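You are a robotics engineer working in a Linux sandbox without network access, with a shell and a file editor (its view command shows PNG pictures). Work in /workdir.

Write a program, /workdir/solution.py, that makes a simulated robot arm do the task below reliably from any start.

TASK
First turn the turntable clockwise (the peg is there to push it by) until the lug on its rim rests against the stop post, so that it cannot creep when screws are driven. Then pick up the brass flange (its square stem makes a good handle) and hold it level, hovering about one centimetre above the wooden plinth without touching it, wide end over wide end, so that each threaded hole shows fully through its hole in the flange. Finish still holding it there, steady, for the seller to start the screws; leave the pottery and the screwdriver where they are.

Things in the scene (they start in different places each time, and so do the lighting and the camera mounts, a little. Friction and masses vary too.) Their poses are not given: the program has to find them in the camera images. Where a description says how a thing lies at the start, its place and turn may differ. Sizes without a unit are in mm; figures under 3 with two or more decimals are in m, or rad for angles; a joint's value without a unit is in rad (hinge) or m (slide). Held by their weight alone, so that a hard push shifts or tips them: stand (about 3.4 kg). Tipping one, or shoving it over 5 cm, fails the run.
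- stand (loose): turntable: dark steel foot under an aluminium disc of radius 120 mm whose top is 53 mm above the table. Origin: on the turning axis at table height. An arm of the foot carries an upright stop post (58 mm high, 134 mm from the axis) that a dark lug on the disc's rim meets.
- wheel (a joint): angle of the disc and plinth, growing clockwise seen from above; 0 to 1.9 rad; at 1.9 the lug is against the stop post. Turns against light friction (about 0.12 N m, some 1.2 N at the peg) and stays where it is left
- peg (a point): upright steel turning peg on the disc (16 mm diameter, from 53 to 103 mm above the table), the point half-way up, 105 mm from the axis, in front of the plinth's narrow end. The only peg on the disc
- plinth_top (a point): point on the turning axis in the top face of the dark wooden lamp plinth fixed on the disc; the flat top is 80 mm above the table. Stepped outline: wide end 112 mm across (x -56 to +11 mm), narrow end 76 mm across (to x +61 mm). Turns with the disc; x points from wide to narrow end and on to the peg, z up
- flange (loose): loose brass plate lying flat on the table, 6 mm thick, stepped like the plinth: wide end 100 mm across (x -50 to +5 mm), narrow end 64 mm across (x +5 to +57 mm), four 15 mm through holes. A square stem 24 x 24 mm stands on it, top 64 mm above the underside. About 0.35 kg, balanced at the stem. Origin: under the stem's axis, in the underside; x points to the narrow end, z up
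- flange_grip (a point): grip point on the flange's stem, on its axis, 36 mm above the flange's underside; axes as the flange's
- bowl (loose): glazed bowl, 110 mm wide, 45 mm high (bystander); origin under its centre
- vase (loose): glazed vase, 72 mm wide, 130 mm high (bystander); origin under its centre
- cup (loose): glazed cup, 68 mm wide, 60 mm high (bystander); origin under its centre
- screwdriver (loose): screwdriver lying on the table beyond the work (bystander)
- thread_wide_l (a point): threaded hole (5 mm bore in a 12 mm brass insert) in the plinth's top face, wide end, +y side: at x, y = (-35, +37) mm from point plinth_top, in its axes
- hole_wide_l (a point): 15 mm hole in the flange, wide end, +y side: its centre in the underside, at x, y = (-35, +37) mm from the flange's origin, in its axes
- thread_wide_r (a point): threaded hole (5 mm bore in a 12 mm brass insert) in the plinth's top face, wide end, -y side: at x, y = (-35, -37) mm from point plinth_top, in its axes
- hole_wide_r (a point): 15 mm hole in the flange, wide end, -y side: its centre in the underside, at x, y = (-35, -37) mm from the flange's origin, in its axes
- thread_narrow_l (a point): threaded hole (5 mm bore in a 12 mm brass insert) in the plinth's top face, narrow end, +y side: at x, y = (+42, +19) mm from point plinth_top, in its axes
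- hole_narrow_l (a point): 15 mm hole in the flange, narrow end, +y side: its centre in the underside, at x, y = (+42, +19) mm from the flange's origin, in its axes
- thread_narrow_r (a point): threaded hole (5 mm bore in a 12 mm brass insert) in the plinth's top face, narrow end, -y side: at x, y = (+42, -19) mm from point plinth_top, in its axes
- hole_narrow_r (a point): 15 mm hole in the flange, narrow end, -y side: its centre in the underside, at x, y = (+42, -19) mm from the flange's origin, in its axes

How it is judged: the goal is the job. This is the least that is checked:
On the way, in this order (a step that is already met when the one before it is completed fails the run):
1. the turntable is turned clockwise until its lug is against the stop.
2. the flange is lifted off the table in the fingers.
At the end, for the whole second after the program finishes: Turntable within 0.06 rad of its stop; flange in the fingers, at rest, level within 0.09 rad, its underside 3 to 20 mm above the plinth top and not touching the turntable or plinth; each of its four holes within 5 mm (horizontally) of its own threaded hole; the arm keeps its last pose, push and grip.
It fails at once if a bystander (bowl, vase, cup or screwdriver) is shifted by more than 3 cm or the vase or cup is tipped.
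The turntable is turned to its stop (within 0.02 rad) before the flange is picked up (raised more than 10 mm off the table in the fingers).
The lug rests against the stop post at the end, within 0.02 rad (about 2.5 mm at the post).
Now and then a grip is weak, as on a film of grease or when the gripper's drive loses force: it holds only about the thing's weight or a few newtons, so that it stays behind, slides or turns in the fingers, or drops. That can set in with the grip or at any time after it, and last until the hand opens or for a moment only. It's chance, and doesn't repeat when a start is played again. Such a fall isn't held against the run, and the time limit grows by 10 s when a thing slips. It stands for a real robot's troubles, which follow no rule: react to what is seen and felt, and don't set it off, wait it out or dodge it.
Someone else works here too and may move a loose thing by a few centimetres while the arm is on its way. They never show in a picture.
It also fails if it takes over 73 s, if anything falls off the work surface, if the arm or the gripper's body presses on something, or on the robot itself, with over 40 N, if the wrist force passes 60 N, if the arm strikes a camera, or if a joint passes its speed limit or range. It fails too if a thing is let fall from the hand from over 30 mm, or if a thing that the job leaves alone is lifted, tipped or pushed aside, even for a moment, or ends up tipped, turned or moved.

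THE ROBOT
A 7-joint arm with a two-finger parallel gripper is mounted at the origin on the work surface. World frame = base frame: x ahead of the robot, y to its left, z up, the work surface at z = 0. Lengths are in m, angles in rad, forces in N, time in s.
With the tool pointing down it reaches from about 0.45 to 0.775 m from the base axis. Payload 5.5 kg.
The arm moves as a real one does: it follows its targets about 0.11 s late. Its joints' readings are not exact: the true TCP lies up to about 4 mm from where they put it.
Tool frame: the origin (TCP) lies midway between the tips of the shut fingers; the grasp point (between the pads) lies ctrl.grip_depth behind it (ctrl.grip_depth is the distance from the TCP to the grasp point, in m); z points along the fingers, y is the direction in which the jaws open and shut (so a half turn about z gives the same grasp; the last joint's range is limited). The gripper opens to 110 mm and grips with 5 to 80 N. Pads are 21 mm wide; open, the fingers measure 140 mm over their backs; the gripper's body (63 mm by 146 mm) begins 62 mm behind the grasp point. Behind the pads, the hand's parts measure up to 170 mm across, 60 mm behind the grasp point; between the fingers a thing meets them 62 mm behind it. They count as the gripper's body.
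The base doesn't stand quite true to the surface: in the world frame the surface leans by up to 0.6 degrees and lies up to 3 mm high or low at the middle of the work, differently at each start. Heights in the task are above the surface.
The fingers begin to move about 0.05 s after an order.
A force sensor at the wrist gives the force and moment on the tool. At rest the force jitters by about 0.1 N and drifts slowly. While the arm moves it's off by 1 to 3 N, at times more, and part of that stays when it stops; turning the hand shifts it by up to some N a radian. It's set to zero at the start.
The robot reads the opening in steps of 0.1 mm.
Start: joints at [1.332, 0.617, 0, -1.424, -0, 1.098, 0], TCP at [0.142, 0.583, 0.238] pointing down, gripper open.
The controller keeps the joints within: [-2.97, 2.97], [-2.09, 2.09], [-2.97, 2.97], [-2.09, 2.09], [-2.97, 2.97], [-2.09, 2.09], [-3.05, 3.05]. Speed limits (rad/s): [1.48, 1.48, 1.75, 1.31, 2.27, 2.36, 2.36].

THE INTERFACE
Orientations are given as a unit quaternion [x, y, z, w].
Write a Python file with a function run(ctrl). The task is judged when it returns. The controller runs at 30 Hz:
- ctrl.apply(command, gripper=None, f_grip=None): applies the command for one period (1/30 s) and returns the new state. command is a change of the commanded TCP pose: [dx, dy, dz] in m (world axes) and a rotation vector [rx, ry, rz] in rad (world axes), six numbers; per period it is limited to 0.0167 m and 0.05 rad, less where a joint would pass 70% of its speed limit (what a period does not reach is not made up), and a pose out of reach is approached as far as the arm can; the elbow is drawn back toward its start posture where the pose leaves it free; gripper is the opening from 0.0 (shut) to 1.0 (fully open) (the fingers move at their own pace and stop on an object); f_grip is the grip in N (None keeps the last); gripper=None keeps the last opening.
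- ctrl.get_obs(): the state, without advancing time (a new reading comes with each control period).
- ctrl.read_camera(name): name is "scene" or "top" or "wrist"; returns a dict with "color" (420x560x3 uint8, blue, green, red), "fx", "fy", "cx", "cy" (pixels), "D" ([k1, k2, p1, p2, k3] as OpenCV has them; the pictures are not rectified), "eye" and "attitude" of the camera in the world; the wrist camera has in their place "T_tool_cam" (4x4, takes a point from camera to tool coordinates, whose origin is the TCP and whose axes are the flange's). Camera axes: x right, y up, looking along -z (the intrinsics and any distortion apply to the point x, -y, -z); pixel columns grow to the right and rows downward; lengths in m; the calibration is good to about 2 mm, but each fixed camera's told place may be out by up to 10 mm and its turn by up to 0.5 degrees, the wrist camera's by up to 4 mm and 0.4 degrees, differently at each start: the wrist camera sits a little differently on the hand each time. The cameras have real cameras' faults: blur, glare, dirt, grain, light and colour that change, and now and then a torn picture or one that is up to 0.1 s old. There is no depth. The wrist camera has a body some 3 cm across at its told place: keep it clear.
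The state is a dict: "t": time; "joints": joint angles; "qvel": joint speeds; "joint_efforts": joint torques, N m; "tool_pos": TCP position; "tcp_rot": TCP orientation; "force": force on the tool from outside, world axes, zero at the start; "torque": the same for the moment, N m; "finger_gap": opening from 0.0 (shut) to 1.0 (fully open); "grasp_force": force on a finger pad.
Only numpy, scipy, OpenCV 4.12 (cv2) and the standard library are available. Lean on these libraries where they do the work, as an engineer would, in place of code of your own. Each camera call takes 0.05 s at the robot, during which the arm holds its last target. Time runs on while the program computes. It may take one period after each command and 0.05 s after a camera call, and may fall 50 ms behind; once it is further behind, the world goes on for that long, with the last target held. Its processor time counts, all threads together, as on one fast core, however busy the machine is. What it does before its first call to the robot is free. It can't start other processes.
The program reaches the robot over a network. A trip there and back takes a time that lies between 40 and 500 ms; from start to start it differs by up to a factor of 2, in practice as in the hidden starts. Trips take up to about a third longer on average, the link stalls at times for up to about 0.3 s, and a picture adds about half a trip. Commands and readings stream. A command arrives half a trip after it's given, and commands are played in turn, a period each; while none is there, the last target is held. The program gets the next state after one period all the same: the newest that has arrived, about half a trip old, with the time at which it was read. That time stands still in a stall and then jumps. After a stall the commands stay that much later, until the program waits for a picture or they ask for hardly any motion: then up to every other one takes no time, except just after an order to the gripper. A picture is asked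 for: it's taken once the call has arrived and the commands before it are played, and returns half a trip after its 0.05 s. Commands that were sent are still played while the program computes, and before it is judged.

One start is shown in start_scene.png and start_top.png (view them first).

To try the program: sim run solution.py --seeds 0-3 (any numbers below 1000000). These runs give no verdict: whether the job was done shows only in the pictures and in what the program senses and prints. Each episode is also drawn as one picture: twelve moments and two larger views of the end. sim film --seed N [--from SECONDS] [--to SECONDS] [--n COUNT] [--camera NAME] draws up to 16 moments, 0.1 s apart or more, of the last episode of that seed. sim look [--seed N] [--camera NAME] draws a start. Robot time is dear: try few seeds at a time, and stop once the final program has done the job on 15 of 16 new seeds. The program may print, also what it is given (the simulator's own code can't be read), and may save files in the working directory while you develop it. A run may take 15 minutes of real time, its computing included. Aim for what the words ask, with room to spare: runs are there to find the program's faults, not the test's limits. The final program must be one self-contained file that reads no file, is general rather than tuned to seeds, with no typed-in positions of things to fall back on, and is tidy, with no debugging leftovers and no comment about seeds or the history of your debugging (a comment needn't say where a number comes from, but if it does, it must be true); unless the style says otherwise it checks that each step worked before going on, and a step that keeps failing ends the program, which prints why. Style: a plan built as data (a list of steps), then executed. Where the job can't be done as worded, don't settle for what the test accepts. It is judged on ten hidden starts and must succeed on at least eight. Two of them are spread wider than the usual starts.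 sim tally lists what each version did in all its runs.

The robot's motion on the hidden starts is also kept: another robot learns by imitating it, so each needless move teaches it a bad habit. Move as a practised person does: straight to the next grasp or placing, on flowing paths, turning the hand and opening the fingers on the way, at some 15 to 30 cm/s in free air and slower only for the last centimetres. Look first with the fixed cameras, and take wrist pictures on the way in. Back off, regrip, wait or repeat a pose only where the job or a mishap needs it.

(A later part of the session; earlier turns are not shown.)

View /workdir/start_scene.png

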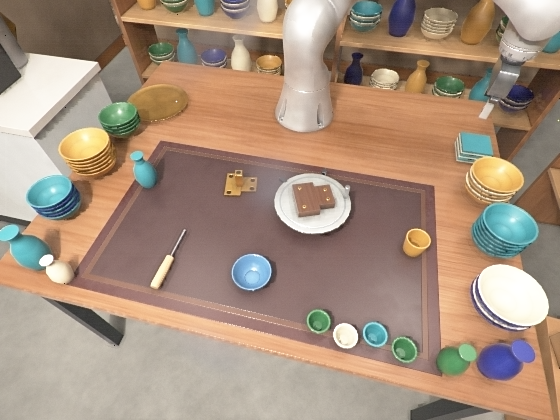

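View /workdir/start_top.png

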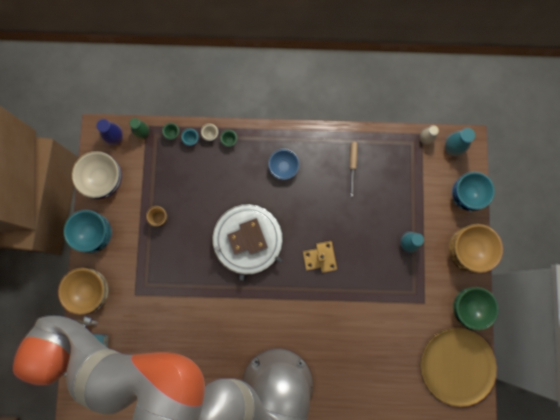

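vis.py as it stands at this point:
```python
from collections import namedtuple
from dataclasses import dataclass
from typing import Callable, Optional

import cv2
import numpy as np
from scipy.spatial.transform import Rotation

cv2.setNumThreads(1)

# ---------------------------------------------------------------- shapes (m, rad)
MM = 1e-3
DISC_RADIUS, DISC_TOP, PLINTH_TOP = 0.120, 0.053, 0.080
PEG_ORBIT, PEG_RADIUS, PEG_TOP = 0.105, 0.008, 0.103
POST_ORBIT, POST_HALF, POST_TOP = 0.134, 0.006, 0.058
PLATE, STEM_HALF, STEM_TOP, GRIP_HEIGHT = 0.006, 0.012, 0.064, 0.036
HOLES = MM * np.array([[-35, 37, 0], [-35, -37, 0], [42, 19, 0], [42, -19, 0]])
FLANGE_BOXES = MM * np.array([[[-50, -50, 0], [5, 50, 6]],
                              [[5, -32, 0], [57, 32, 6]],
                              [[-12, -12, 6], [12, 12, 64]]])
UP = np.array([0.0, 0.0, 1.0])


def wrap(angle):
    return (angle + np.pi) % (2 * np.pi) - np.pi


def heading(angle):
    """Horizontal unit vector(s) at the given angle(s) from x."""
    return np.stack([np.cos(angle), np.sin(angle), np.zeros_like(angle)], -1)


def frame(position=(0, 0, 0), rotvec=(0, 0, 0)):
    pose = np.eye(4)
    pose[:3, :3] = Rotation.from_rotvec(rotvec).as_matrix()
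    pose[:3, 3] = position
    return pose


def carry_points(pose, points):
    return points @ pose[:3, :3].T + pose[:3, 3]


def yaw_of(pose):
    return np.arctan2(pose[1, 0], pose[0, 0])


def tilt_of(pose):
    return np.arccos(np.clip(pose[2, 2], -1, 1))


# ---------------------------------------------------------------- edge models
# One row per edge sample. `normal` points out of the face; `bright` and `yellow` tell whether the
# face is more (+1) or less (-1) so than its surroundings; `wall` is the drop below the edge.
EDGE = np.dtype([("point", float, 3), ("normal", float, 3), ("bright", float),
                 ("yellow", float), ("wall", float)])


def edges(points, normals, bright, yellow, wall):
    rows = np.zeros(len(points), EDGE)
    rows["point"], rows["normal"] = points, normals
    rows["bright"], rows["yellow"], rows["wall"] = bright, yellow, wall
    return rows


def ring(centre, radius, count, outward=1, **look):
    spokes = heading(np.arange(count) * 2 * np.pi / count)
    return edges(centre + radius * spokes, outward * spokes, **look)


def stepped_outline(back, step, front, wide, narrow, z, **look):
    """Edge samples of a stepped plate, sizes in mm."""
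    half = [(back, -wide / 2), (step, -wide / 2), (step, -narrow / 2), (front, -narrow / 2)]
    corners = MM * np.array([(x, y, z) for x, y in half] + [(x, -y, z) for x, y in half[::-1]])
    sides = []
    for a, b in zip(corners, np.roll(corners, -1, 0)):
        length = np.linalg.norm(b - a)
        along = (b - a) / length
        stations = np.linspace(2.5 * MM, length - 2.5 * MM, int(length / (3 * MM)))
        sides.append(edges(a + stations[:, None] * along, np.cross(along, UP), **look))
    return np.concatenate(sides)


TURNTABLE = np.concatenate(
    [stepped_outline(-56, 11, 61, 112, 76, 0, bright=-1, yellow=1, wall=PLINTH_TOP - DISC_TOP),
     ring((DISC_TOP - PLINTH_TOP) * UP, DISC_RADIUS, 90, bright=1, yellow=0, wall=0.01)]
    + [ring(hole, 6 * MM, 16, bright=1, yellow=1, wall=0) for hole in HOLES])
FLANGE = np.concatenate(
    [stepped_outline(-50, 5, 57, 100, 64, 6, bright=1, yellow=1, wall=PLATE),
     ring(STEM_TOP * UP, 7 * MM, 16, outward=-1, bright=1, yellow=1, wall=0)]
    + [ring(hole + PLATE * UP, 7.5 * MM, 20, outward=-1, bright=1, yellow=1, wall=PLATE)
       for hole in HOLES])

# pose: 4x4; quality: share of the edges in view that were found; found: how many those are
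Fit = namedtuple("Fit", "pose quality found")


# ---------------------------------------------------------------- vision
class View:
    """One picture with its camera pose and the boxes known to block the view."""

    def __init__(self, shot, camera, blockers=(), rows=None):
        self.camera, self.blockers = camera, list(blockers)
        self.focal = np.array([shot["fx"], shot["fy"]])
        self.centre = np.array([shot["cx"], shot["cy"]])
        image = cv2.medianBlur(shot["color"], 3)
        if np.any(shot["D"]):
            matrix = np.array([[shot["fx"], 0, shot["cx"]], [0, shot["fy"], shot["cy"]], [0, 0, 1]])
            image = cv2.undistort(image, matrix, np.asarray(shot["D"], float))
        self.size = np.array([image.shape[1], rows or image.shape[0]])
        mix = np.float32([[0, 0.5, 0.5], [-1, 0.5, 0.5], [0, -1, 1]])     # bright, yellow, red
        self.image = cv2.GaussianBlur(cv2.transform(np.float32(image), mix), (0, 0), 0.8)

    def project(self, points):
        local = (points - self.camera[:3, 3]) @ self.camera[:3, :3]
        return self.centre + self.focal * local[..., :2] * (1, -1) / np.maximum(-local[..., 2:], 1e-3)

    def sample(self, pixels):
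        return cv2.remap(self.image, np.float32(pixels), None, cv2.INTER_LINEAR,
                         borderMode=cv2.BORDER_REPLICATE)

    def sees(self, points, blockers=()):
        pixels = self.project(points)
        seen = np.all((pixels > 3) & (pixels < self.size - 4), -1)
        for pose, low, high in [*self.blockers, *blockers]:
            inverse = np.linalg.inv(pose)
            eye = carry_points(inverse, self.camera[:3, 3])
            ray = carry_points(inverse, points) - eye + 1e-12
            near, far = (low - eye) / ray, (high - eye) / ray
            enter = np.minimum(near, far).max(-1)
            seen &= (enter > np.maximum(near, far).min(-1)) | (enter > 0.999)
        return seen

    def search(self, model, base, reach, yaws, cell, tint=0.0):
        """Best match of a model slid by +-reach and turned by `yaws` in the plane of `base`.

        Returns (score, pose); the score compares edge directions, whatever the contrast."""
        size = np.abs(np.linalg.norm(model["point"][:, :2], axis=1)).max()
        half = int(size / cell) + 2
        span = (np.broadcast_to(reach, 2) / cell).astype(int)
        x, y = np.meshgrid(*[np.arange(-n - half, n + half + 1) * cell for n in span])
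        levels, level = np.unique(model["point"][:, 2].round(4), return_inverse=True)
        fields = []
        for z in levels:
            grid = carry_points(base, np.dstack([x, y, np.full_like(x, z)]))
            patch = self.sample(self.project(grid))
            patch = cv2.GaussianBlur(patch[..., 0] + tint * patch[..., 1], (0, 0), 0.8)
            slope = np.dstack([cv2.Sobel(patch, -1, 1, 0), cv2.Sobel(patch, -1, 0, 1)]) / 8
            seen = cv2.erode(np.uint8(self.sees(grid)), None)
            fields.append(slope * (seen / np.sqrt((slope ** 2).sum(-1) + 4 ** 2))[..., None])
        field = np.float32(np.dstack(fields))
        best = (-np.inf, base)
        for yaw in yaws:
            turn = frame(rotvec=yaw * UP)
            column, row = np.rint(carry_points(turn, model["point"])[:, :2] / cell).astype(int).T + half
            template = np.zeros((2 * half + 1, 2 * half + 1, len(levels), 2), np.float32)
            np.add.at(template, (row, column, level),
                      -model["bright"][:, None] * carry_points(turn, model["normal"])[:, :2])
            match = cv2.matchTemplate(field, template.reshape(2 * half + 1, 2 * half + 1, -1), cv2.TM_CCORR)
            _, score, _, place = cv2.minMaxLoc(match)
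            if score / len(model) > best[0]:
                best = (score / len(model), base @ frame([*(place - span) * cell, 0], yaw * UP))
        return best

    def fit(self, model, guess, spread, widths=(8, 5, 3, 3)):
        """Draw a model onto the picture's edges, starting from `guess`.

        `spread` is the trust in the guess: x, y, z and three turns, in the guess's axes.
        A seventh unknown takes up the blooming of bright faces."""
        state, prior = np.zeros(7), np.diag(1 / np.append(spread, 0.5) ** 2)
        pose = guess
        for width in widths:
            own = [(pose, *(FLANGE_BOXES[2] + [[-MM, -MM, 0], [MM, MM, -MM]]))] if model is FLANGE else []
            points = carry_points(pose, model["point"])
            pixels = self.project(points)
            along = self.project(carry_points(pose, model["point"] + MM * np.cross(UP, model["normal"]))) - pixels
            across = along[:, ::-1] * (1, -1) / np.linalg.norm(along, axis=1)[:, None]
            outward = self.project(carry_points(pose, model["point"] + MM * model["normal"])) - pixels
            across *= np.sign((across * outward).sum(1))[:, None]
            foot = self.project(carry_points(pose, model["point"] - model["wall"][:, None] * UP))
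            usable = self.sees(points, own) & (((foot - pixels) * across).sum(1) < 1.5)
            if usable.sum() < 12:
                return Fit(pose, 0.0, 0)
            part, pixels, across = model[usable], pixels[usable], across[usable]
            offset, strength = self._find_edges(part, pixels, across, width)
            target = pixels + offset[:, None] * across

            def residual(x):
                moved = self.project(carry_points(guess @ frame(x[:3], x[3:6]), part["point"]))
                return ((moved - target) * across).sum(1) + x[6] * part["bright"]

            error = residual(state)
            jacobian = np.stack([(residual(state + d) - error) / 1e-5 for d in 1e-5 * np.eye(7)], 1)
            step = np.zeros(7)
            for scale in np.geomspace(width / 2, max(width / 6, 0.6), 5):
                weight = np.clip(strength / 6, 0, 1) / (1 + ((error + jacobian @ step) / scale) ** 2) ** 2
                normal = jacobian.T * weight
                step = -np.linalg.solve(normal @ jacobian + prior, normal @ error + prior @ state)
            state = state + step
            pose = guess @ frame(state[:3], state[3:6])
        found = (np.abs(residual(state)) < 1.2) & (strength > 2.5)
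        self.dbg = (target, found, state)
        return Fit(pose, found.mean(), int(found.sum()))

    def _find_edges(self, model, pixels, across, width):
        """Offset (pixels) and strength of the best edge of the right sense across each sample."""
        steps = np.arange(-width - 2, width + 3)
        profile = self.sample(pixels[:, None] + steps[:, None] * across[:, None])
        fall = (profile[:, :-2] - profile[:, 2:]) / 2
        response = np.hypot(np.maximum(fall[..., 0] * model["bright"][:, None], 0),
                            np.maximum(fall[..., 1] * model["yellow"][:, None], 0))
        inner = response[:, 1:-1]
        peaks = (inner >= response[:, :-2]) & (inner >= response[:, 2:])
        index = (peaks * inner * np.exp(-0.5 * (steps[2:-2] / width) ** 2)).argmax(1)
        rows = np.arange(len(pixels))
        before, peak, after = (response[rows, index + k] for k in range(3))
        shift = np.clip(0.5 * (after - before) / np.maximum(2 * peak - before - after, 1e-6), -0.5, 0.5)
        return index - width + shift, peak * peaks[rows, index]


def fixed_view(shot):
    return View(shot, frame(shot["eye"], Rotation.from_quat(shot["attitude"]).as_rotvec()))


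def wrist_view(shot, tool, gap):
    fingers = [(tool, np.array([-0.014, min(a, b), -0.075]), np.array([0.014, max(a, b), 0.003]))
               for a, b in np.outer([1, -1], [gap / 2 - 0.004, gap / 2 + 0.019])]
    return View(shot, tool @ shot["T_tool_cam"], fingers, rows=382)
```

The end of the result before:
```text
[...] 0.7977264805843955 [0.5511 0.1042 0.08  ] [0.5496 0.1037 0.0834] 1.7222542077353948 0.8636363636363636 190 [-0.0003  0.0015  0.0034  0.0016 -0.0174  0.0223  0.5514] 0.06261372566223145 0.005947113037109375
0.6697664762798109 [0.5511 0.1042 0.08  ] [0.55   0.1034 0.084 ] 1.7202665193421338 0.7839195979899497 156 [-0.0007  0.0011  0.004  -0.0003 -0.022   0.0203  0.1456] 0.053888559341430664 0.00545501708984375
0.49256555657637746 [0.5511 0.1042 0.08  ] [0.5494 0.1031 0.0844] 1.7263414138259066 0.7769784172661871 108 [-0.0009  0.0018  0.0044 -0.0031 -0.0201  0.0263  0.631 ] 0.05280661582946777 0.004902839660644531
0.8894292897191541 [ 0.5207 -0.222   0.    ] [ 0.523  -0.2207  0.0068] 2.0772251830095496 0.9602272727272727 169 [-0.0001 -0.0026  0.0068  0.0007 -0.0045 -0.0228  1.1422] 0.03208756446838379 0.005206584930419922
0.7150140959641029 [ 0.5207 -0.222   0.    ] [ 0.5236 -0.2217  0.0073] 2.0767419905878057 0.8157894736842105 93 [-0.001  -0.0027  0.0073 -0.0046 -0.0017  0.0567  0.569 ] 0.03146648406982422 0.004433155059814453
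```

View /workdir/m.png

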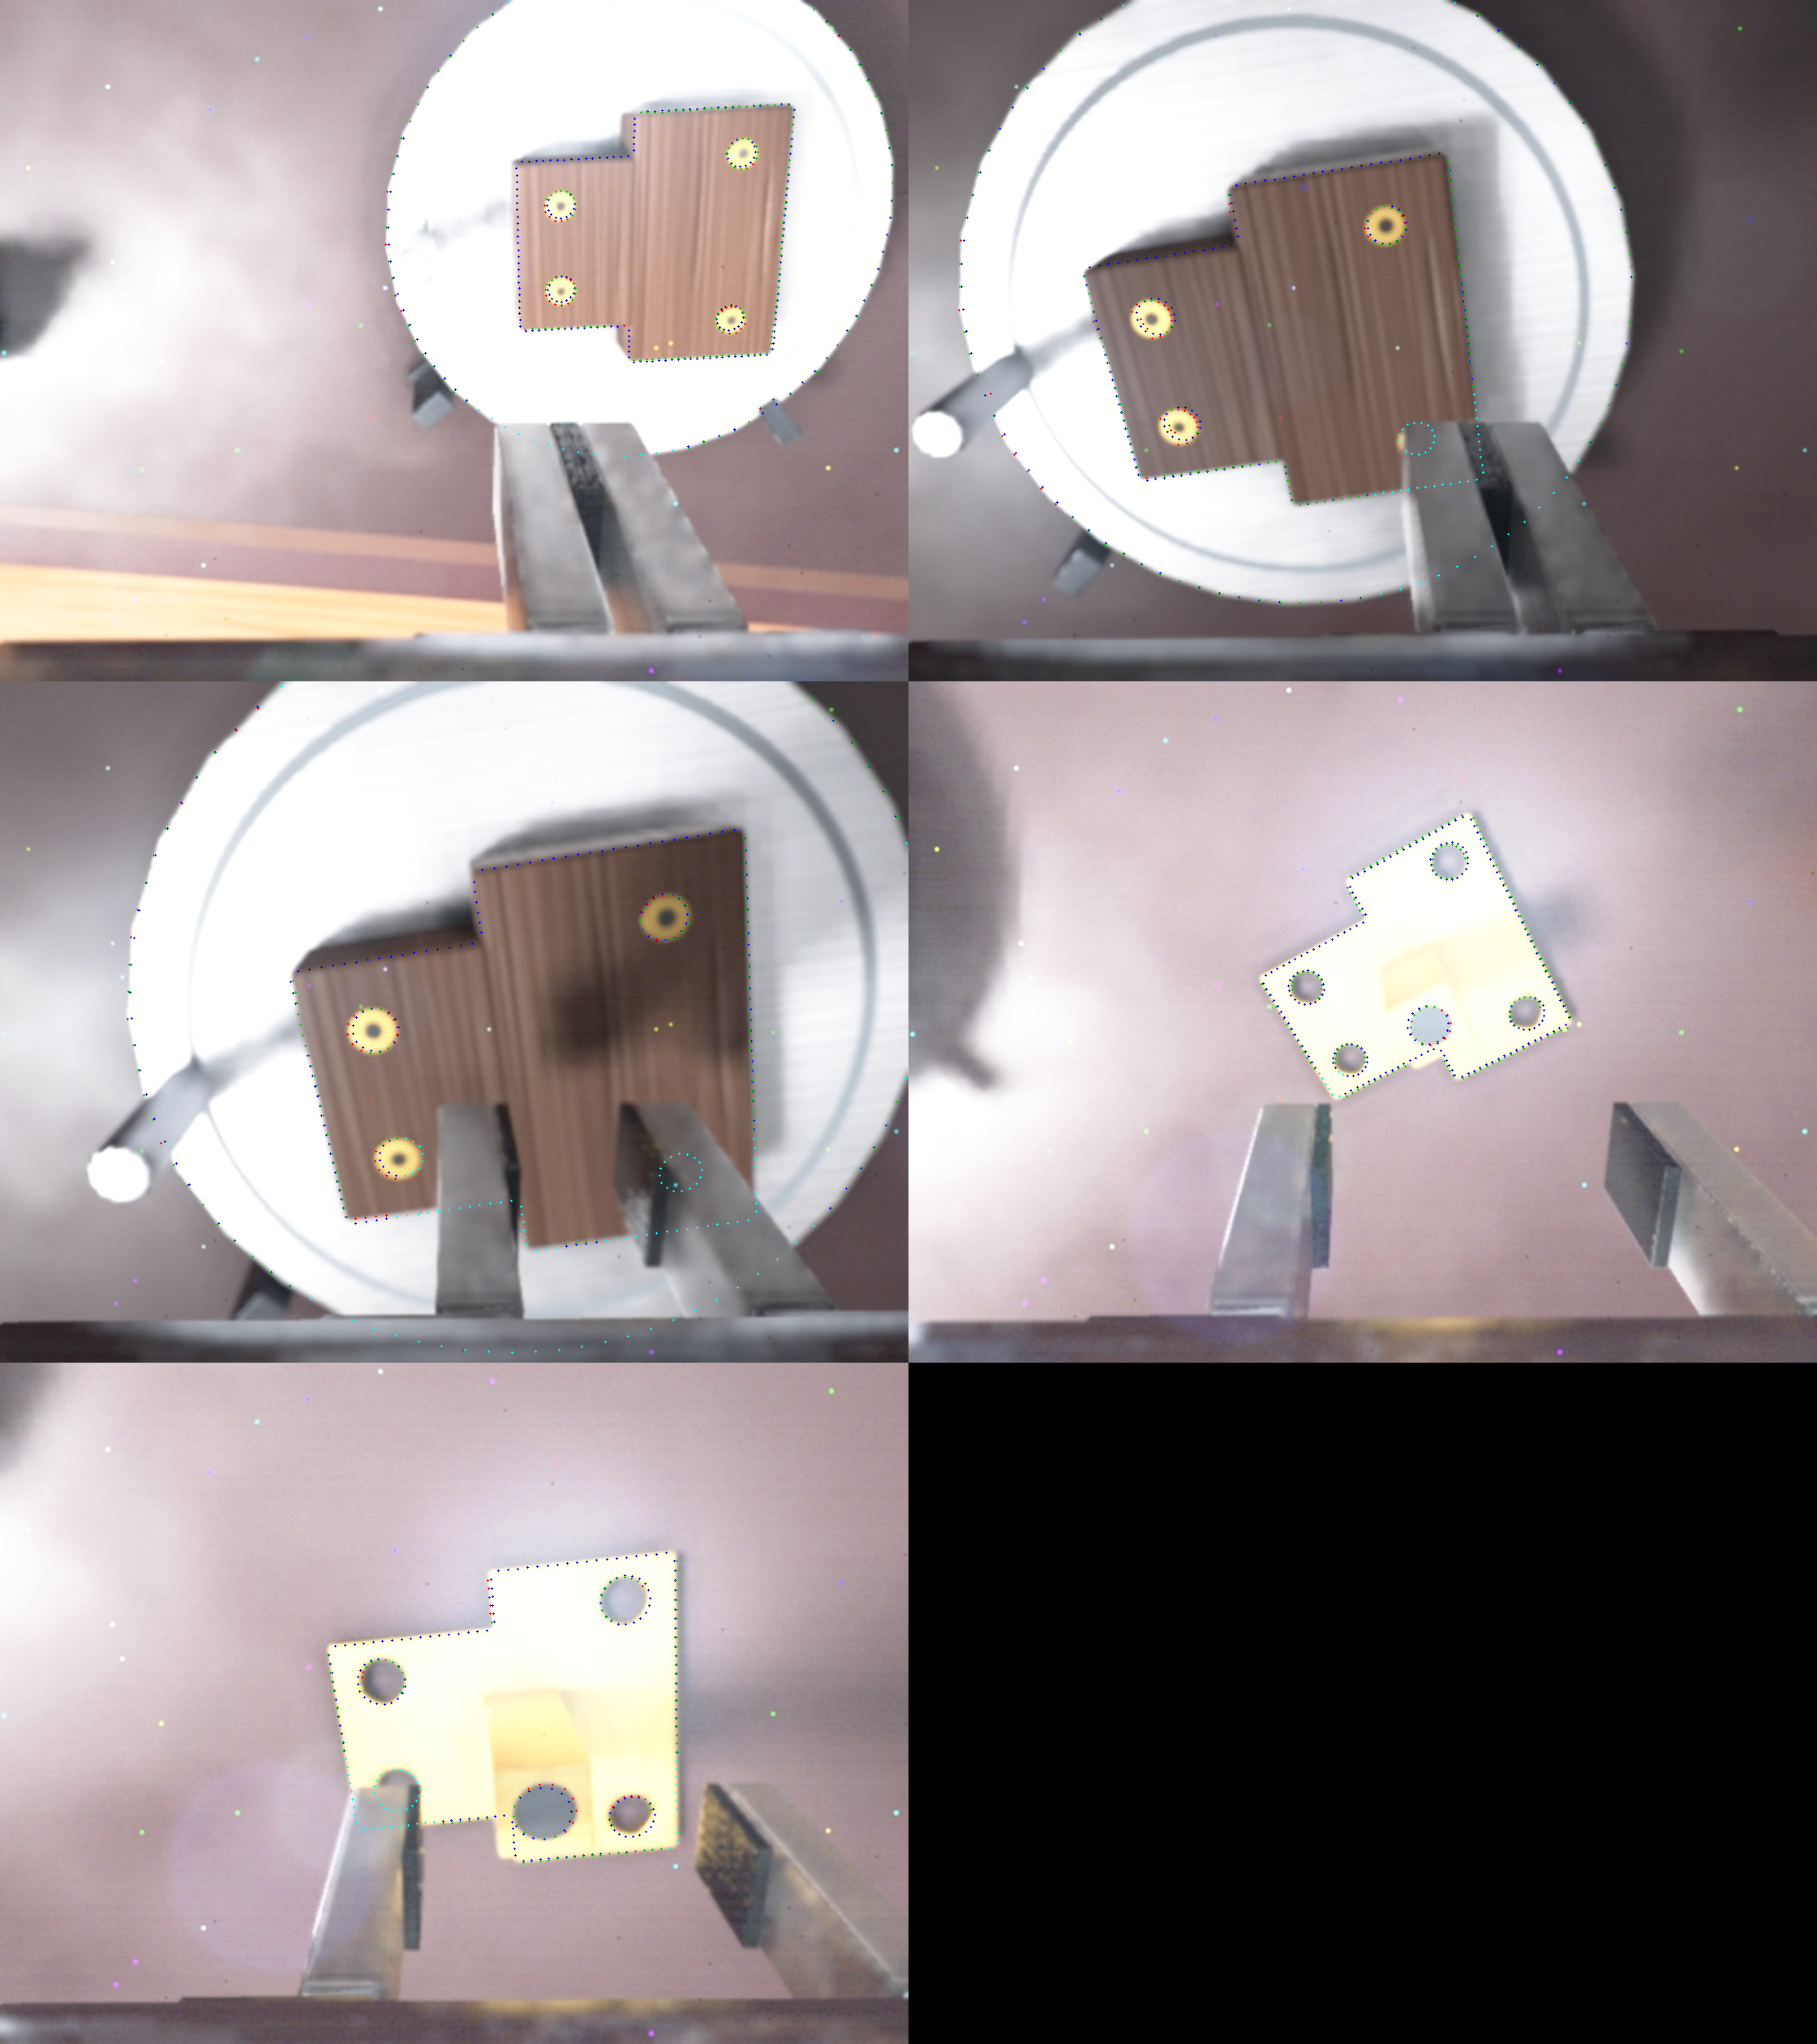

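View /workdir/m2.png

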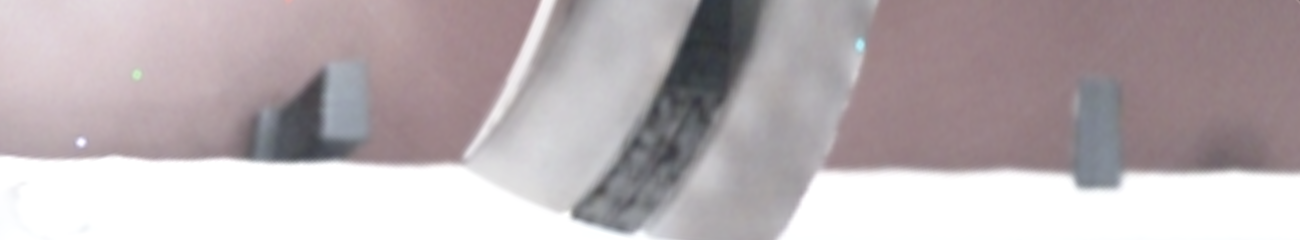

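```bash
cd /workdir; python3 - <<'E'
src=open('vis.py').read()
src=src.replace("        self.dbg = (target, found, state)\n","")
head='''"""Turn the turntable to its stop, then hold the flange over the plinth, holes over threads.

The fixed cameras give first guesses; edge models fitted to wrist pictures give the poses that are
acted on. The job is the list PLAN at the end of the file, which run() works through.
"""
'''
src=head+src.replace("from dataclasses import dataclass\nfrom typing import Callable, Optional\n","")
src=src.replace("POST_ORBIT, POST_HALF, POST_TOP = 0.134, 0.006, 0.058\n","""POST_ORBIT, POST_TOP, POST_HALF = 0.134, 0.058, (0.010, 0.006)
LUG_ANGLE = 2.2             # from the peg, counter-clockwise, as seen in wrist pictures
LUG_TO_POST = 0.095         # between their middles when they touch
FULL_TURN = 1.9
""")
src=src[:src.index("def fixed_view")]
src=src.rstrip()+'''

    def find_post(self, turntable):
        """How far the disc has yet to turn, from where the stop post stands; None if unclear."""
        turns = np.arange(-0.02, FULL_TURN + 0.05, 0.004)
        radial = heading(yaw_of(turntable) + LUG_ANGLE - LUG_TO_POST - turns)
        tangent = np.cross(UP, radial)
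        top = turntable[:3, 3] + POST_ORBIT * radial + (POST_TOP - PLINTH_TOP) * UP
        stations = np.linspace(-0.8, 0.8, 9)[:, None]
        sides = []
        for out, along, depth, length in ((radial, tangent, *POST_HALF), (tangent, radial, *POST_HALF[::-1])):
            for sign in (1, -1):
                line = (top + sign * depth * out)[:, None] + stations * length * along[:, None]
                step = 1.0 * MM * out[:, None]
                change = self.sample(self.project(line + step)) - self.sample(self.project(line - step))
                sides.append(np.linalg.norm(np.median(change, 1) * (1, 1.5, 1.5), axis=1))
        score = np.sqrt(sides).mean(0) * self.sees(top)
        best = score.argmax()
        self.dbg = (turns, score)
        return turns[best] if score[best] > 1.8 * np.median(score[score > 0]) else None


def fixed_view(shot):
    return View(shot, frame(shot["eye"], Rotation.from_quat(shot["attitude"]).as_rotvec()))


def wrist_view(shot, tool, gap):
    fingers = [(tool, np.array([-0.014, min(a, b), -0.075]), np.array([0.014, max(a, b), 0.003]))
               for a, b in np.outer([1, -1], [gap / 2 - 0.004, gap / 2 + 0.019])]
    return View(shot, tool @ shot["T_tool_cam"], fingers, rows=382)     # the hand fills the rest


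def levelled(pose):
    return frame(pose[:3, 3], yaw_of(pose) * UP)


def is_good(fit):
    return fit.quality > 0.55 and fit.found >= 40


LYING = (0.01, 0.01, 0.004, 0.004, 0.004, 0.1)      # trust in the guess for a thing that lies level
LOOSE = (0.01, 0.01, 0.02, 0.2, 0.2, 0.1)           # ... and for one that may lie or hang anyhow
ALL_YAWS = np.arange(-np.pi, np.pi, np.pi / 20)


def locate(view, model, guess, reach=0.07, turn=0.5, spread=LYING):
    """Fit a model that is within `reach` and `turn` of the guess."""
    yaws = np.linspace(-turn, turn, 2 * int(turn / 0.1) + 1)
    _, pose = view.search(model, guess, reach, yaws, 3 * MM)
    return view.fit(model, pose, spread, (10, 6, 3, 3))


def survey_thing(views, model, height):
    """First guess of a level thing's pose from the fixed cameras; None if they don't show it."""
    def best_in(view, base, reach, yaws, cell):
        _, pose = view.search(model, base, reach, yaws, cell)
        pose = view.fit(model, pose, (0.01, 0.01, 1e-4, 1e-4, 1e-4, 0.1), (3, 2, 2)).pose
        return view.search(model, pose, 0, [0], 3 * MM)

    within_reach = frame([0.56, 0, height]), (0.24, 0.46)
    for first, second in (views, views[::-1]):
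        score, pose = best_in(first, *within_reach, ALL_YAWS, 5 * MM)
        second_score, second_pose = best_in(second, pose, 0.05, [-0.1, 0, 0.1], 3 * MM)
        if score + second_score > 0.9 and second_score > 0.3:
            return frame((pose[:3, 3] + second_pose[:3, 3]) / 2,
                         (yaw_of(pose) + wrap(yaw_of(second_pose) - yaw_of(pose)) / 2) * UP)
        if score > 0.6:
            return levelled(pose)
    return None


# ---------------------------------------------------------------- motion
# A hand pose is written as (x, y, z, azimuth, tilt x, tilt y): the azimuth is that of the
# camera's side of the hand, unwrapped, and the tilt leans the hand away from straight down.
PERIOD = 1 / 30
FAST, TURN_RATE, ELBOW_RATE = 0.28, 1.3, 0.75       # m/s, rad/s, rad/s
SHOULDER, UPPER_ARM, FOREARM, WRIST_TO_TCP = 0.36, 0.42, 0.40, 0.2835
NEAREST, FARTHEST = 0.44, 0.79                      # shoulder to wrist
WRIST_RANGE = 2.75
FULL_OPENING, FINGER_HALF = 0.110, 0.0105
POINTING_DOWN = np.diag([-1.0, 1.0, -1.0, 1.0])
SMOOTHING = np.hanning(15)[1:-1] / np.hanning(15).sum()

Leg = namedtuple("Leg", "goal speed opening", defaults=(FAST, None))


def hand_at(position, azimuth):
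    return np.array([*position, azimuth, 0.0, 0.0])


def shifted(hand, offset):
    return hand + [*offset, 0, 0, 0]


def pose_of(hand):
    return frame(hand[:3], [*hand[4:], 0]) @ frame(rotvec=hand[3] * UP) @ POINTING_DOWN


def hand_of(pose, near):
    """The hand coordinates of a tool pose, with the azimuth unwrapped toward `near`."""
    axis = np.cross(UP, -pose[:3, 2])
    tilt = axis / np.sinc(tilt_of(pose @ POINTING_DOWN) / np.pi)
    azimuth = yaw_of(frame(rotvec=-tilt) @ pose @ POINTING_DOWN)
    return np.array([*pose[:3, 3], near + wrap(azimuth - near), *tilt[:2]])


def last_joint(hand):
    return np.arctan2(hand[1], hand[0]) - hand[3]


def stretch(hand):
    """Distance from the shoulder to the wrist."""
    return np.linalg.norm(hand[:3] - WRIST_TO_TCP * pose_of(hand)[:3, 2] - SHOULDER * UP)


def elbow(hand):
    cosine = (stretch(hand) ** 2 - UPPER_ARM ** 2 - FOREARM ** 2) / (2 * UPPER_ARM * FOREARM)
    return np.arccos(np.clip(cosine, -1, 1))


def leaned_to_reach(hand):
    """Lean the hand toward or away from the base as far as the arm needs to get there."""
    short = np.clip(stretch(hand), NEAREST, FARTHEST) - stretch(hand)
    lean = np.cross(UP, heading(np.arctan2(hand[1], hand[0]))) * short / WRIST_TO_TCP
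    return hand + [0, 0, 0, 0, *lean[:2]]


def flight(start, goal, opening=None):
    """Legs straight to the goal, bowed outward only as far as is needed to pass the base."""
    shares = np.linspace(0, 1, 9)[1:]
    line = start + shares[:, None] * (goal - start)
    radii = np.hypot(line[:, 0], line[:, 1])
    least = min(NEAREST + 0.02, np.hypot(*start[:2]), radii[-1])
    arch = 4 * shares * (1 - shares)
    bow = max(0, ((least - radii[:-1]) / arch[:-1]).max())
    line[:, :2] *= (1 + bow * arch / radii)[:, None]
    return [Leg(point, FAST, opening) for point in line]


class Arm:
    def __init__(self, ctrl):
        self.ctrl, self.state = ctrl, ctrl.get_obs()
        joints = self.state["joints"]
        self.hand = hand_of(self.tool, joints[0] - joints[6])       # the pose last commanded
        self.delay = 0.0                                            # what a picture took, in s

    @property
    def tool(self):
        return frame(self.state["tool_pos"], Rotation.from_quat(self.state["tcp_rot"]).as_rotvec())

    @property
    def gap(self):
        return self.state["finger_gap"] * FULL_OPENING

    def command(self, hand, opening=None, grip=None):
        turn = Rotation.from_matrix(pose_of(hand)[:3, :3] @ pose_of(self.hand)[:3, :3].T).as_rotvec()
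        self.state = self.ctrl.apply(np.append(hand[:3] - self.hand[:3], turn),
                                     None if opening is None else opening / FULL_OPENING, grip)
        self.hand = hand

    def move(self, legs, stop=None):
        """Run through the legs in one smooth motion. Returns False if `stop()` cut it short."""
        points = np.array([self.hand] + [leg.goal for leg in legs])
        times = [0.0]
        for a, b, leg in zip(points, points[1:], legs):
            times.append(times[-1] + max(np.linalg.norm(b[:3] - a[:3]) / leg.speed,
                                         np.linalg.norm(b[3:] - a[3:]) / TURN_RATE,
                                         abs(last_joint(b) - last_joint(a)) / TURN_RATE,
                                         abs(elbow(b) - elbow(a)) / ELBOW_RATE, 1e-6))
        taps = len(SMOOTHING)
        clock = np.arange(2 - taps, np.ceil(times[-1] / PERIOD) + taps) * PERIOD
        path = np.stack([np.convolve(np.interp(clock, times, column), SMOOTHING, "valid")
                         for column in points.T], 1)
        opening = None
        for hand, now in zip(path, clock[taps // 2:]):
            wanted = legs[np.clip(np.searchsorted(times, now) - 1, 0, len(legs) - 1)].opening
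            self.command(hand, wanted if wanted != opening else None)
            opening = wanted
            if stop and stop():
                return False
        return True

    def wait(self, done, limit):
        """Hold still until `done()`, for at most `limit` s beyond the link's delay."""
        for _ in range(int((limit + self.delay) / PERIOD)):
            if done():
                return True
            self.command(self.hand)
        return done()

    def picture(self, name):
        before = self.ctrl.get_obs()["t"]
        shot = self.ctrl.read_camera(name)
        self.state = self.ctrl.get_obs()
        self.delay = min(self.delay or np.inf, max(self.state["t"] - before, 0.1))
        return shot

    def look(self):
        """A wrist picture, taken once the arm has caught up with its target."""
        for _ in range(4):
            self.command(self.hand)
        shot = self.picture("wrist")
        return wrist_view(shot, self.tool, self.gap)

    def bump_guard(self, limit=12.0):
        before = self.state["force"].copy()
        return lambda: np.linalg.norm(self.state["force"] - before) > limit


# ---------------------------------------------------------------- the job
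PUSH_HEIGHT, SIGHT_HEIGHT, CLEAR_HEIGHT = 0.074, 0.19, 0.125    # above the table
HOVER = 0.011
GRASP_OPENING, GRIP_FORCE = 0.060, 50.0


class StepFailed(Exception):
    pass


class Job:
    """What is known of the scene, and the steps that act on it."""

    def __init__(self, ctrl):
        self.arm = Arm(ctrl)
        self.grip_to_tool = frame((GRIP_HEIGHT - ctrl.grip_depth) * UP) @ POINTING_DOWN
        self.turntable = None       # pose of the plinth's top
        self.stop_yaw = None        # its yaw with the lug against the post
        self.flange = None          # pose where it lies
        self.in_hand = None         # its pose in the tool's frame

    def over_table(self, height):
        return self.turntable[2, 3] - PLINTH_TOP + height

    def survey(self):
        views = [fixed_view(self.arm.picture(name)) for name in ("scene", "top")]
        self.turntable = survey_thing(views, TURNTABLE, PLINTH_TOP)
        self.flange = survey_thing(views, FLANGE, 0.0)
        if self.turntable is None or self.flange is None:
            raise StepFailed("the fixed cameras don't show both the turntable and the flange")

    def behind_peg(self, yaw, height):
        """The hand with the side of its shut fingers against the peg, were the disc at `yaw`."""
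        place = self.turntable[:3, 3] + PEG_ORBIT * heading(yaw) + (PEG_RADIUS + FINGER_HALF) * heading(yaw + np.pi / 2)
        return leaned_to_reach(hand_at([*place[:2], self.over_table(height)], yaw - np.pi / 2))

    def peg_yaw(self):
        return np.pi / 2 + wrap(yaw_of(self.turntable) - np.pi / 2)

    def sight_turntable(self):
        arm = self.arm
        arm.move(flight(arm.hand, self.behind_peg(self.peg_yaw() + 0.2, SIGHT_HEIGHT), FULL_OPENING))
        view = arm.look()
        fit = locate(view, TURNTABLE, self.turntable)
        if not is_good(fit):
            raise StepFailed("the wrist camera doesn't show the turntable")
        self.turntable = levelled(fit.pose)
        turn = view.find_post(self.turntable)
        if turn is None:
            raise StepFailed("the wrist camera doesn't show the stop post")
        self.stop_yaw = self.peg_yaw() - turn

    def turn_to_stop(self):
        arm = self.arm
        start = self.peg_yaw() + 0.014 / PEG_ORBIT
        slow = min(self.stop_yaw + 0.004 / PEG_ORBIT, start)
        creep = np.clip(0.002 / arm.delay, 0.004, 0.012)
        legs = [Leg(self.behind_peg(start + 0.03, CLEAR_HEIGHT), 0.22, 0.0),
                Leg(self.behind_peg(start, PUSH_HEIGHT), 0.16, 0.0)]
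        for yaw in np.linspace(start, slow, 25)[1:]:
            speed = np.clip(np.sqrt(0.5 * (yaw - slow) * PEG_ORBIT), 0.04, 0.12)
            legs.append(Leg(self.behind_peg(yaw, PUSH_HEIGHT), speed, 0.0))
        legs.append(Leg(self.behind_peg(self.stop_yaw - 0.012 / PEG_ORBIT, PUSH_HEIGHT), creep, 0.0))
        bumped, pushes = arm.bump_guard(), []

        def felt():
            pushes.append(arm.state["force"] @ arm.tool[:3, 0])
            return bumped() or (len(pushes) > 30 and pushes[-1] - np.median(pushes[-30:]) > 4.5)

        if arm.move(legs, felt):
            raise StepFailed("the stop was not felt")
        miss = np.linalg.norm(arm.tool[:3, 3] - self.behind_peg(self.stop_yaw, PUSH_HEIGHT)[:3])
        if miss > 0.012:
            raise StepFailed("the fingers met something short of the stop")
        self.turntable = frame(self.turntable[:3, 3], self.stop_yaw * UP)

    def leave_peg(self):
        hand = self.arm.hand
        back = pose_of(hand)[:3, 0]
        return [Leg(shifted(hand, 0.008 * back + 0.004 * UP), 0.1),
                Leg(shifted(hand, 0.012 * back + (self.over_table(CLEAR_HEIGHT) - hand[2]) * UP))]

    def over_plinth(self, in_hand, start):
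        """The hand that makes the flange hover, turning the short way if the last joint allows."""
        hand = hand_of(self.turntable @ frame(HOVER * UP) @ np.linalg.inv(in_hand), start[3])
        if abs(last_joint(hand)) > WRIST_RANGE + 0.1:
            hand[3] += 2 * np.pi * np.sign(last_joint(hand))
        return hand

    def choose_grasp(self):
        """Of the four grasps on the square stem, the one with the least turning and room for the hand."""
        peg = carry_points(self.turntable, np.array([PEG_ORBIT, 0, PEG_TOP - PLINTH_TOP]))

        def cost(grasp):
            hover = self.over_plinth(np.linalg.inv(pose_of(grasp)) @ self.flange, grasp)
            x, y, z = carry_points(np.linalg.inv(pose_of(grasp)), peg)
            crowded = abs(x) < 0.052 and abs(y) < 0.105 and z < -0.06
            twisted = max(abs(last_joint(grasp)), abs(last_joint(hover))) > WRIST_RANGE
            return abs(grasp[3] - self.arm.hand[3]) + abs(hover[3] - grasp[3]) + 10 * crowded + 20 * twisted

        return min((hand_of(self.flange @ frame(rotvec=k * np.pi / 2 * UP) @ self.grip_to_tool, self.arm.hand[3])
                    for k in range(4)), key=cost)

    def sight_flange(self):
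        arm = self.arm
        legs = self.leave_peg()
        above = shifted(self.choose_grasp(), 0.095 * self.flange[:3, 2])
        arm.move(legs + flight(legs[-1].goal, above, GRASP_OPENING))
        fit = locate(arm.look(), FLANGE, self.flange)
        if not is_good(fit):
            raise StepFailed("the wrist camera doesn't show the flange")
        self.flange = levelled(fit.pose)

    def grasp(self):
        arm = self.arm
        grasp, axis = self.choose_grasp(), self.flange[:3, 2]
        legs = [Leg(shifted(grasp, 0.06 * axis), 0.2), Leg(shifted(grasp, 0.015 * axis), 0.16), Leg(grasp, 0.08)]
        if not arm.move(legs, arm.bump_guard()):
            raise StepFailed("the hand bumped into something on the way down")
        arm.command(arm.hand, 0.0, GRIP_FORCE)
        arm.wait(lambda: arm.state["grasp_force"] > 0.7 * GRIP_FORCE and self.stem_between_fingers(), 0.8)
        if not self.stem_between_fingers():
            raise StepFailed("the fingers didn't close on the stem")
        self.in_hand = np.linalg.inv(pose_of(grasp)) @ self.flange

    def stem_between_fingers(self):
        return abs(self.arm.gap - 2 * STEM_HALF) < 0.004

    def carry(self):
        arm = self.arm
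        hover = self.over_plinth(self.in_hand, arm.hand)
        goal = shifted(hover, 0.022 * pose_of(hover)[:3, 0] + (CLEAR_HEIGHT - PLINTH_TOP - HOVER) * UP)
        lifted = shifted(arm.hand, 0.07 * UP)
        distance = np.linalg.norm(lifted[:2] - hover[:2])
        clear = lifted + (goal - lifted) * max(0, 1 - 0.21 / distance)
        clear[2] = goal[2]
        legs = [Leg(shifted(arm.hand, 0.01 * UP), 0.12), Leg(lifted), Leg(clear)] + flight(clear, goal)
        if not arm.move(legs, lambda: not self.stem_between_fingers()):
            raise StepFailed("the flange slipped out of the fingers")

    def see_both(self, reach):
        view = self.arm.look()
        tool = self.arm.tool
        held = view.fit(FLANGE, tool @ self.in_hand, (0.004, 0.004, 0.004, 0.01, 0.01, 0.03), (12, 6, 3, 3))
        if not is_good(held):
            raise StepFailed("the flange is not where it was in the fingers")
        self.in_hand = np.linalg.inv(tool) @ levelled(held.pose)
        view.blockers += [(held.pose, low - 1.5 * MM, high + 1.5 * MM) for low, high in FLANGE_BOXES]
        fit = locate(view, TURNTABLE, self.turntable, reach, 0.3)
        if not is_good(fit):
            raise StepFailed("the wrist camera doesn't show the plinth")
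        self.turntable = levelled(fit.pose)

    def align(self):
        self.see_both(0.06)

    def hover(self):
        arm = self.arm
        hover = self.over_plinth(self.in_hand, arm.hand)
        arm.move([Leg(shifted(hover, 0.008 * UP), 0.15), Leg(hover, 0.06)])
        self.see_both(0.01)
        offsets = carry_points(np.linalg.inv(self.turntable) @ arm.tool @ self.in_hand, HOLES) - HOLES
        print(offsets * 1000)


Step = namedtuple("Step", "name action")
PLAN = [Step(f.__name__, f) for f in (Job.survey, Job.sight_turntable, Job.turn_to_stop, Job.sight_flange, Job.grasp,
                                      Job.carry, Job.align, Job.hover)]


def run(ctrl):
    job = Job(ctrl)
    for step in PLAN:
        try:
            step.action(job)
        except StepFailed as why:
            print(step.name, why)
            return
'''
src=src.replace("def search(self, model, base, reach, yaws, cell, tint=0.0):","def search(self, model, base, reach, yaws, cell):")
src=src.replace("        fields = []\n","        tint = 1.0 if model is FLANGE else 0.0\n        fields = []\n")
open('solution.py','w').write(src)
E
cat > t2.py <<'E'
from solution import *
import pickle,time
d=pickle.load(open('data/start_0.pkl','rb'))
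for k in range(40):
    vs=[]
    for n in ('scene','top'):
        s=dict(d[n]);s['color']=cv2.imread(f'looks/{n}_{k}.png');vs.append(fixed_view(s))
    out=[]
    for m,h in ((TURNTABLE,.08),(FLANGE,0)):
      for v in vs:
        t=time.time()
        s0,p=v.search(m,frame([0.56,0,h]),(.24,.46),ALL_YAWS,.005)
        f=v.fit(m,p,(0.01, 0.01, 1e-4, 1e-4, 1e-4, 0.1), (3, 2, 2))
        s,_=v.search(m,f.pose,0,[0],.003)
        out.append('%.2f %.2f q%.2f (%.2f %5.2f %5.2f) %.2fs'%(s0,s,f.quality,*f.pose[:2,3],yaw_of(f.pose),time.time()-t))
    print(k,' | '.join(out))
E
python3 t2.py
```

```text
0 0.67 0.69 q0.99 (0.54  0.10  1.73) 0.25s | 0.84 0.86 q0.93 (0.56  0.11  1.73) 0.25s | 0.64 0.83 q1.00 (0.51 -0.22  2.09) 0.21s | 0.71 0.88 q1.00 (0.53 -0.22  2.07) 0.20s
1 0.65 0.66 q0.77 (0.54 -0.08  2.19) 0.25s | 0.85 0.90 q1.00 (0.54 -0.08  2.14) 0.26s | 0.64 0.85 q1.00 (0.42  0.21  2.00) 0.19s | 0.67 0.85 q1.00 (0.44  0.21  1.95) 0.19s
2 0.62 0.64 q0.91 (0.47  0.17  1.26) 0.24s | 0.85 0.87 q0.89 (0.51  0.16  1.22) 0.23s | 0.75 0.91 q1.00 (0.56 -0.04  0.30) 0.19s | 0.63 0.81 q1.00 (0.59 -0.06  0.27) 0.21s
3 0.63 0.64 q0.86 (0.56 -0.18  2.01) 0.25s | 0.79 0.84 q0.83 (0.59 -0.22  1.94) 0.24s | 0.78 0.94 q1.00 (0.59  0.09  0.16) 0.19s | 0.65 0.84 q1.00 (0.64  0.05  0.11) 0.20s
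4 0.74 0.71 q0.96 (0.56  0.19  1.71) 0.24s | 0.82 0.89 q0.98 (0.57  0.19  1.64) 0.24s | 0.60 0.78 q0.99 (0.58 -0.23  2.16) 0.20s | 0.63 0.82 q1.00 (0.55 -0.23  2.11) 0.20s
5 0.55 0.43 q0.66 (0.40 -0.21 -0.42) 0.23s | 0.87 0.92 q0.99 (0.43 -0.22  1.47) 0.22s | 0.64 0.77 q1.00 (0.41  0.20 -1.12) 0.19s | 0.70 0.87 q1.00 (0.45  0.18 -1.10) 0.19s
6 0.67 0.67 q0.87 (0.51  0.16  1.90) 0.23s | 0.87 0.89 q0.99 (0.53  0.16  1.84) 0.21s | 0.64 0.81 q1.00 (0.53 -0.18  2.31) 0.19s | 0.68 0.89 q1.00 (0.52 -0.17  2.25) 0.19s
7 0.52 0.39 q0.35 (0.55 -0.20 -1.23) 0.23s | 0.80 0.84 q0.91 (0.56 -0.23  1.73) 0.24s | 0.62 0.81 q0.99 (0.45  0.09 -1.01) 0.20s | 0.66 0.84 q1.00 (0.48  0.05 -1.08) 0.20s
8 0.65 0.46 q0.88 (0.52  0.27  2.57) 0.24s | 0.80 0.84 q0.98 (0.53  0.26  2.51) 0.24s | 0.31 0.20 q0.27 (0.56 -0.25  1.24) 0.20s | 0.62 0.83 q1.00 (0.51 -0.26 -1.06) 0.20s
9 0.58 0.48 q0.64 (0.43 -0.23 -0.00) 0.25s | 0.85 0.93 q0.97 (0.45 -0.23  1.82) 0.25s | 0.73 0.91 q1.00 (0.53  0.22 -0.49) 0.21s | 0.65 0.81 q1.00 (0.54  0.21 -0.48) 0.20s
10 0.68 0.65 q0.71 (0.46  0.12  1.90) 0.24s | 0.93 0.93 q0.98 (0.53  0.12  1.86) 0.26s | 0.59 0.78 q0.98 (0.42 -0.29 -1.34) 0.21s | 0.66 0.85 q1.00 (0.48 -0.27 -1.39) 0.20s
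11 0.73 0.68 q0.94 (0.49  0.08  1.53) 0.24s | 0.80 0.83 q0.92 (0.49  0.06  1.53) 0.24s | 0.51 0.73 q0.98 (0.45 -0.22  1.66) 0.20s | 0.61 0.79 q0.99 (0.45 -0.24  1.68) 0.19s
12 0.63 0.48 q0.63 (0.48 -0.20 -0.34) 0.23s | 0.86 0.91 q0.78 (0.50 -0.22  1.29) 0.24s | 0.64 0.89 q1.00 (0.55  0.29 -2.46) 0.19s | 0.63 0.87 q1.00 (0.56  0.27 -2.44) 0.20s
13 0.70 0.63 q0.80 (0.53 -0.23  1.36) 0.23s | 0.84 0.90 q0.99 (0.52 -0.25  1.31) 0.23s | 0.67 0.91 q1.00 (0.57  0.25 -0.45) 0.19s | 0.65 0.87 q1.00 (0.59  0.23 -0.49) 0.20s
14 0.64 0.64 q0.96 (0.61 -0.20  2.75) 0.25s | 0.75 0.75 q0.84 (0.66 -0.20  2.72) 0.24s | 0.73 0.93 q0.99 (0.58  0.28  2.60) 0.19s | 0.67 0.87 q1.00 (0.64  0.27  2.56) 0.20s
15 0.58 0.55 q0.79 (0.47  0.11  1.38) 0.25s | 0.83 0.91 q0.83 (0.51  0.09  1.32) 0.25s | 0.61 0.74 q0.99 (0.47 -0.23 -2.20) 0.20s | 0.64 0.88 q1.00 (0.49 -0.24 -2.26) 0.20s
16 0.68 0.68 q0.96 (0.62 -0.08  2.03) 0.24s | 0.83 0.85 q0.85 (0.63 -0.11  2.00) 0.25s | 0.72 0.92 q1.00 (0.56  0.22  3.11) 0.20s | 0.63 0.82 q1.00 (0.57  0.18  3.10) 0.20s
17 0.66 0.67 q0.94 (0.59  0.18  1.64) 0.24s | 0.88 0.91 q0.99 (0.61  0.15  1.56) 0.24s | 0.72 0.86 q1.00 (0.64 -0.17 -0.94) 0.21s | 0.66 0.86 q1.00 (0.63 -0.19 -1.03) 0.19s
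18 0.64 0.66 q0.95 (0.53 -0.12  2.04) 0.22s | 0.89 0.93 q0.97 (0.55 -0.15  2.00) 0.24s | 0.69 0.86 q0.96 (0.61  0.16  2.76) 0.19s | 0.66 0.84 q1.00 (0.64  0.12  2.71) 0.19s
19 0.76 0.68 q0.97 (0.60 -0.06  1.64) 0.23s | 0.83 0.88 q0.94 (0.59 -0.06  1.59) 0.23s | 0.68 0.90 q1.00 (0.53  0.24  0.20) 0.19s | 0.67 0.83 q1.00 (0.54  0.24  0.16) 0.19s
20 0.70 0.72 q0.97 (0.56 -0.15  1.96) 0.21s | 0.86 0.89 q0.85 (0.58 -0.14  1.90) 0.22s | 0.61 0.81 q1.00 (0.46  0.10  2.16) 0.18s | 0.62 0.86 q1.00 (0.51  0.11  2.10) 0.18s
21 0.51 0.49 q0.67 (0.50  0.08  1.77) 0.22s | 0.81 0.87 q0.89 (0.52  0.11  1.71) 0.25s | 0.66 0.81 q0.98 (0.59 -0.14 -0.20) 0.20s | 0.69 0.85 q1.00 (0.59 -0.12 -0.27) 0.20s
22 0.67 0.68 q0.94 (0.56 -0.22  2.18) 0.23s | 0.85 0.85 q0.91 (0.57 -0.27  2.21) 0.24s | 0.64 0.83 q1.00 (0.50  0.08  2.21) 0.21s | 0.65 0.85 q0.99 (0.51  0.03  2.22) 0.21s
23 0.76 0.70 q0.97 (0.57  0.13  2.15) 0.24s | 0.81 0.86 q0.88 (0.57  0.10  2.14) 0.24s | 0.68 0.86 q0.99 (0.67 -0.08  1.92) 0.20s | 0.61 0.82 q1.00 (0.67 -0.11  1.93) 0.20s
24 0.67 0.58 q0.87 (0.47 -0.10  1.78) 0.24s | 0.79 0.85 q0.92 (0.49 -0.13  1.75) 0.24s | 0.66 0.86 q1.00 (0.53  0.13  1.60) 0.19s | 0.65 0.86 q1.00 (0.55  0.10  1.57) 0.18s
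25 0.60 0.59 q0.96 (0.43  0.26  1.73) 0.23s | 0.86 0.90 q0.94 (0.43  0.22  1.78) 0.24s | 0.55 0.71 q0.98 (0.52 -0.11 -1.96) 0.19s | 0.63 0.85 q1.00 (0.55 -0.13 -1.90) 0.18s
26 0.79 0.71 q0.94 (0.56  0.27  2.54) 0.23s | 0.85 0.89 q0.98 (0.59  0.22  2.48) 0.24s | 0.59 0.74 q0.95 (0.54 -0.24  0.13) 0.20s | 0.63 0.83 q1.00 (0.53 -0.27  0.09) 0.20s
27 0.73 0.64 q0.81 (0.57 -0.17  1.73) 0.24s | 0.75 0.78 q0.97 (0.57 -0.21  1.74) 0.25s | 0.63 0.82 q1.00 (0.53  0.28  3.14) 0.21s | 0.66 0.86 q1.00 (0.54  0.24  3.13) 0.20s
28 0.66 0.70 q0.86 (0.49  0.28  1.42) 0.23s | 0.80 0.84 q0.91 (0.48  0.26  1.37) 0.25s | 0.66 0.80 q0.99 (0.51 -0.08  1.75) 0.21s | 0.65 0.81 q0.99 (0.48 -0.09  1.72) 0.20s
29 0.72 0.68 q0.89 (0.52  0.30  1.34) 0.24s | 0.82 0.90 q0.81 (0.52  0.25  1.35) 0.24s | 0.59 0.78 q1.00 (0.53 -0.11 -2.74) 0.21s | 0.66 0.84 q1.00 (0.53 -0.17 -2.71) 0.20s
30 0.60 0.49 q0.98 (0.44  0.24  2.48) 0.25s | 0.84 0.87 q0.88 (0.43  0.23  2.47) 0.24s | 0.67 0.84 q1.00 (0.51 -0.18 -2.20) 0.20s | 0.67 0.85 q1.00 (0.49 -0.19 -2.21) 0.20s
31 0.74 0.63 q0.90 (0.62 -0.15  1.52) 0.24s | 0.84 0.87 q0.90 (0.59 -0.15  1.46) 0.24s | 0.73 0.90 q1.00 (0.45  0.13  0.42) 0.19s | 0.70 0.84 q1.00 (0.45  0.13  0.33) 0.20s
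32 0.72 0.59 q0.98 (0.51 -0.17  1.44) 0.24s | 0.80 0.82 q0.99 (0.55 -0.18  1.41) 0.24s | 0.61 0.81 q1.00 (0.49  0.06 -3.07) 0.19s | 0.67 0.87 q1.00 (0.55  0.05 -3.10) 0.19s
33 0.68 0.66 q0.96 (0.58 -0.11  1.89) 0.22s | 0.88 0.89 q0.84 (0.61 -0.15  1.87) 0.23s | 0.58 0.84 q1.00 (0.46  0.14  0.58) 0.20s | 0.67 0.88 q1.00 (0.50  0.10  0.55) 0.19s
34 0.66 0.65 q0.85 (0.41  0.16  1.91) 0.23s | 0.87 0.91 q0.88 (0.46  0.16  1.86) 0.23s | 0.63 0.79 q1.00 (0.47 -0.13  1.12) 0.20s | 0.64 0.83 q1.00 (0.50 -0.13  1.09) 0.20s
35 0.68 0.49 q0.91 (0.50 -0.30  2.63) 0.23s | 0.84 0.90 q0.78 (0.49 -0.31  2.60) 0.23s | 0.68 0.80 q0.97 (0.42  0.21  0.55) 0.20s | 0.69 0.86 q1.00 (0.43  0.20  0.50) 0.20s
36 0.52 0.34 q0.78 (0.42  0.24  2.19) 0.24s | 0.79 0.84 q0.86 (0.42  0.26  2.13) 0.24s | 0.65 0.84 q0.99 (0.64 -0.21  1.88) 0.19s | 0.63 0.85 q1.00 (0.62 -0.20  1.85) 0.18s
37 0.75 0.70 q0.81 (0.60 -0.16  2.67) 0.21s | 0.82 0.86 q0.89 (0.58 -0.18  2.66) 0.22s | 0.64 0.83 q1.00 (0.62  0.15  2.51) 0.18s | 0.70 0.86 q1.00 (0.61  0.13  2.50) 0.18s
38 0.55 0.54 q0.84 (0.43  0.17  2.06) 0.21s | 0.80 0.79 q0.89 (0.47  0.14  1.99) 0.21s | 0.64 0.77 q0.99 (0.53 -0.29 -1.12) 0.19s | 0.64 0.86 q1.00 (0.53 -0.31 -1.18) 0.19s
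39 0.73 0.68 q0.95 (0.55 -0.09  1.61) 0.23s | 0.78 0.85 q0.80 (0.53 -0.08  1.54) 0.24s | 0.67 0.83 q1.00 (0.52  0.11  1.58) 0.19s | 0.62 0.83 q1.00 (0.52  0.11  1.51) 0.18s
```

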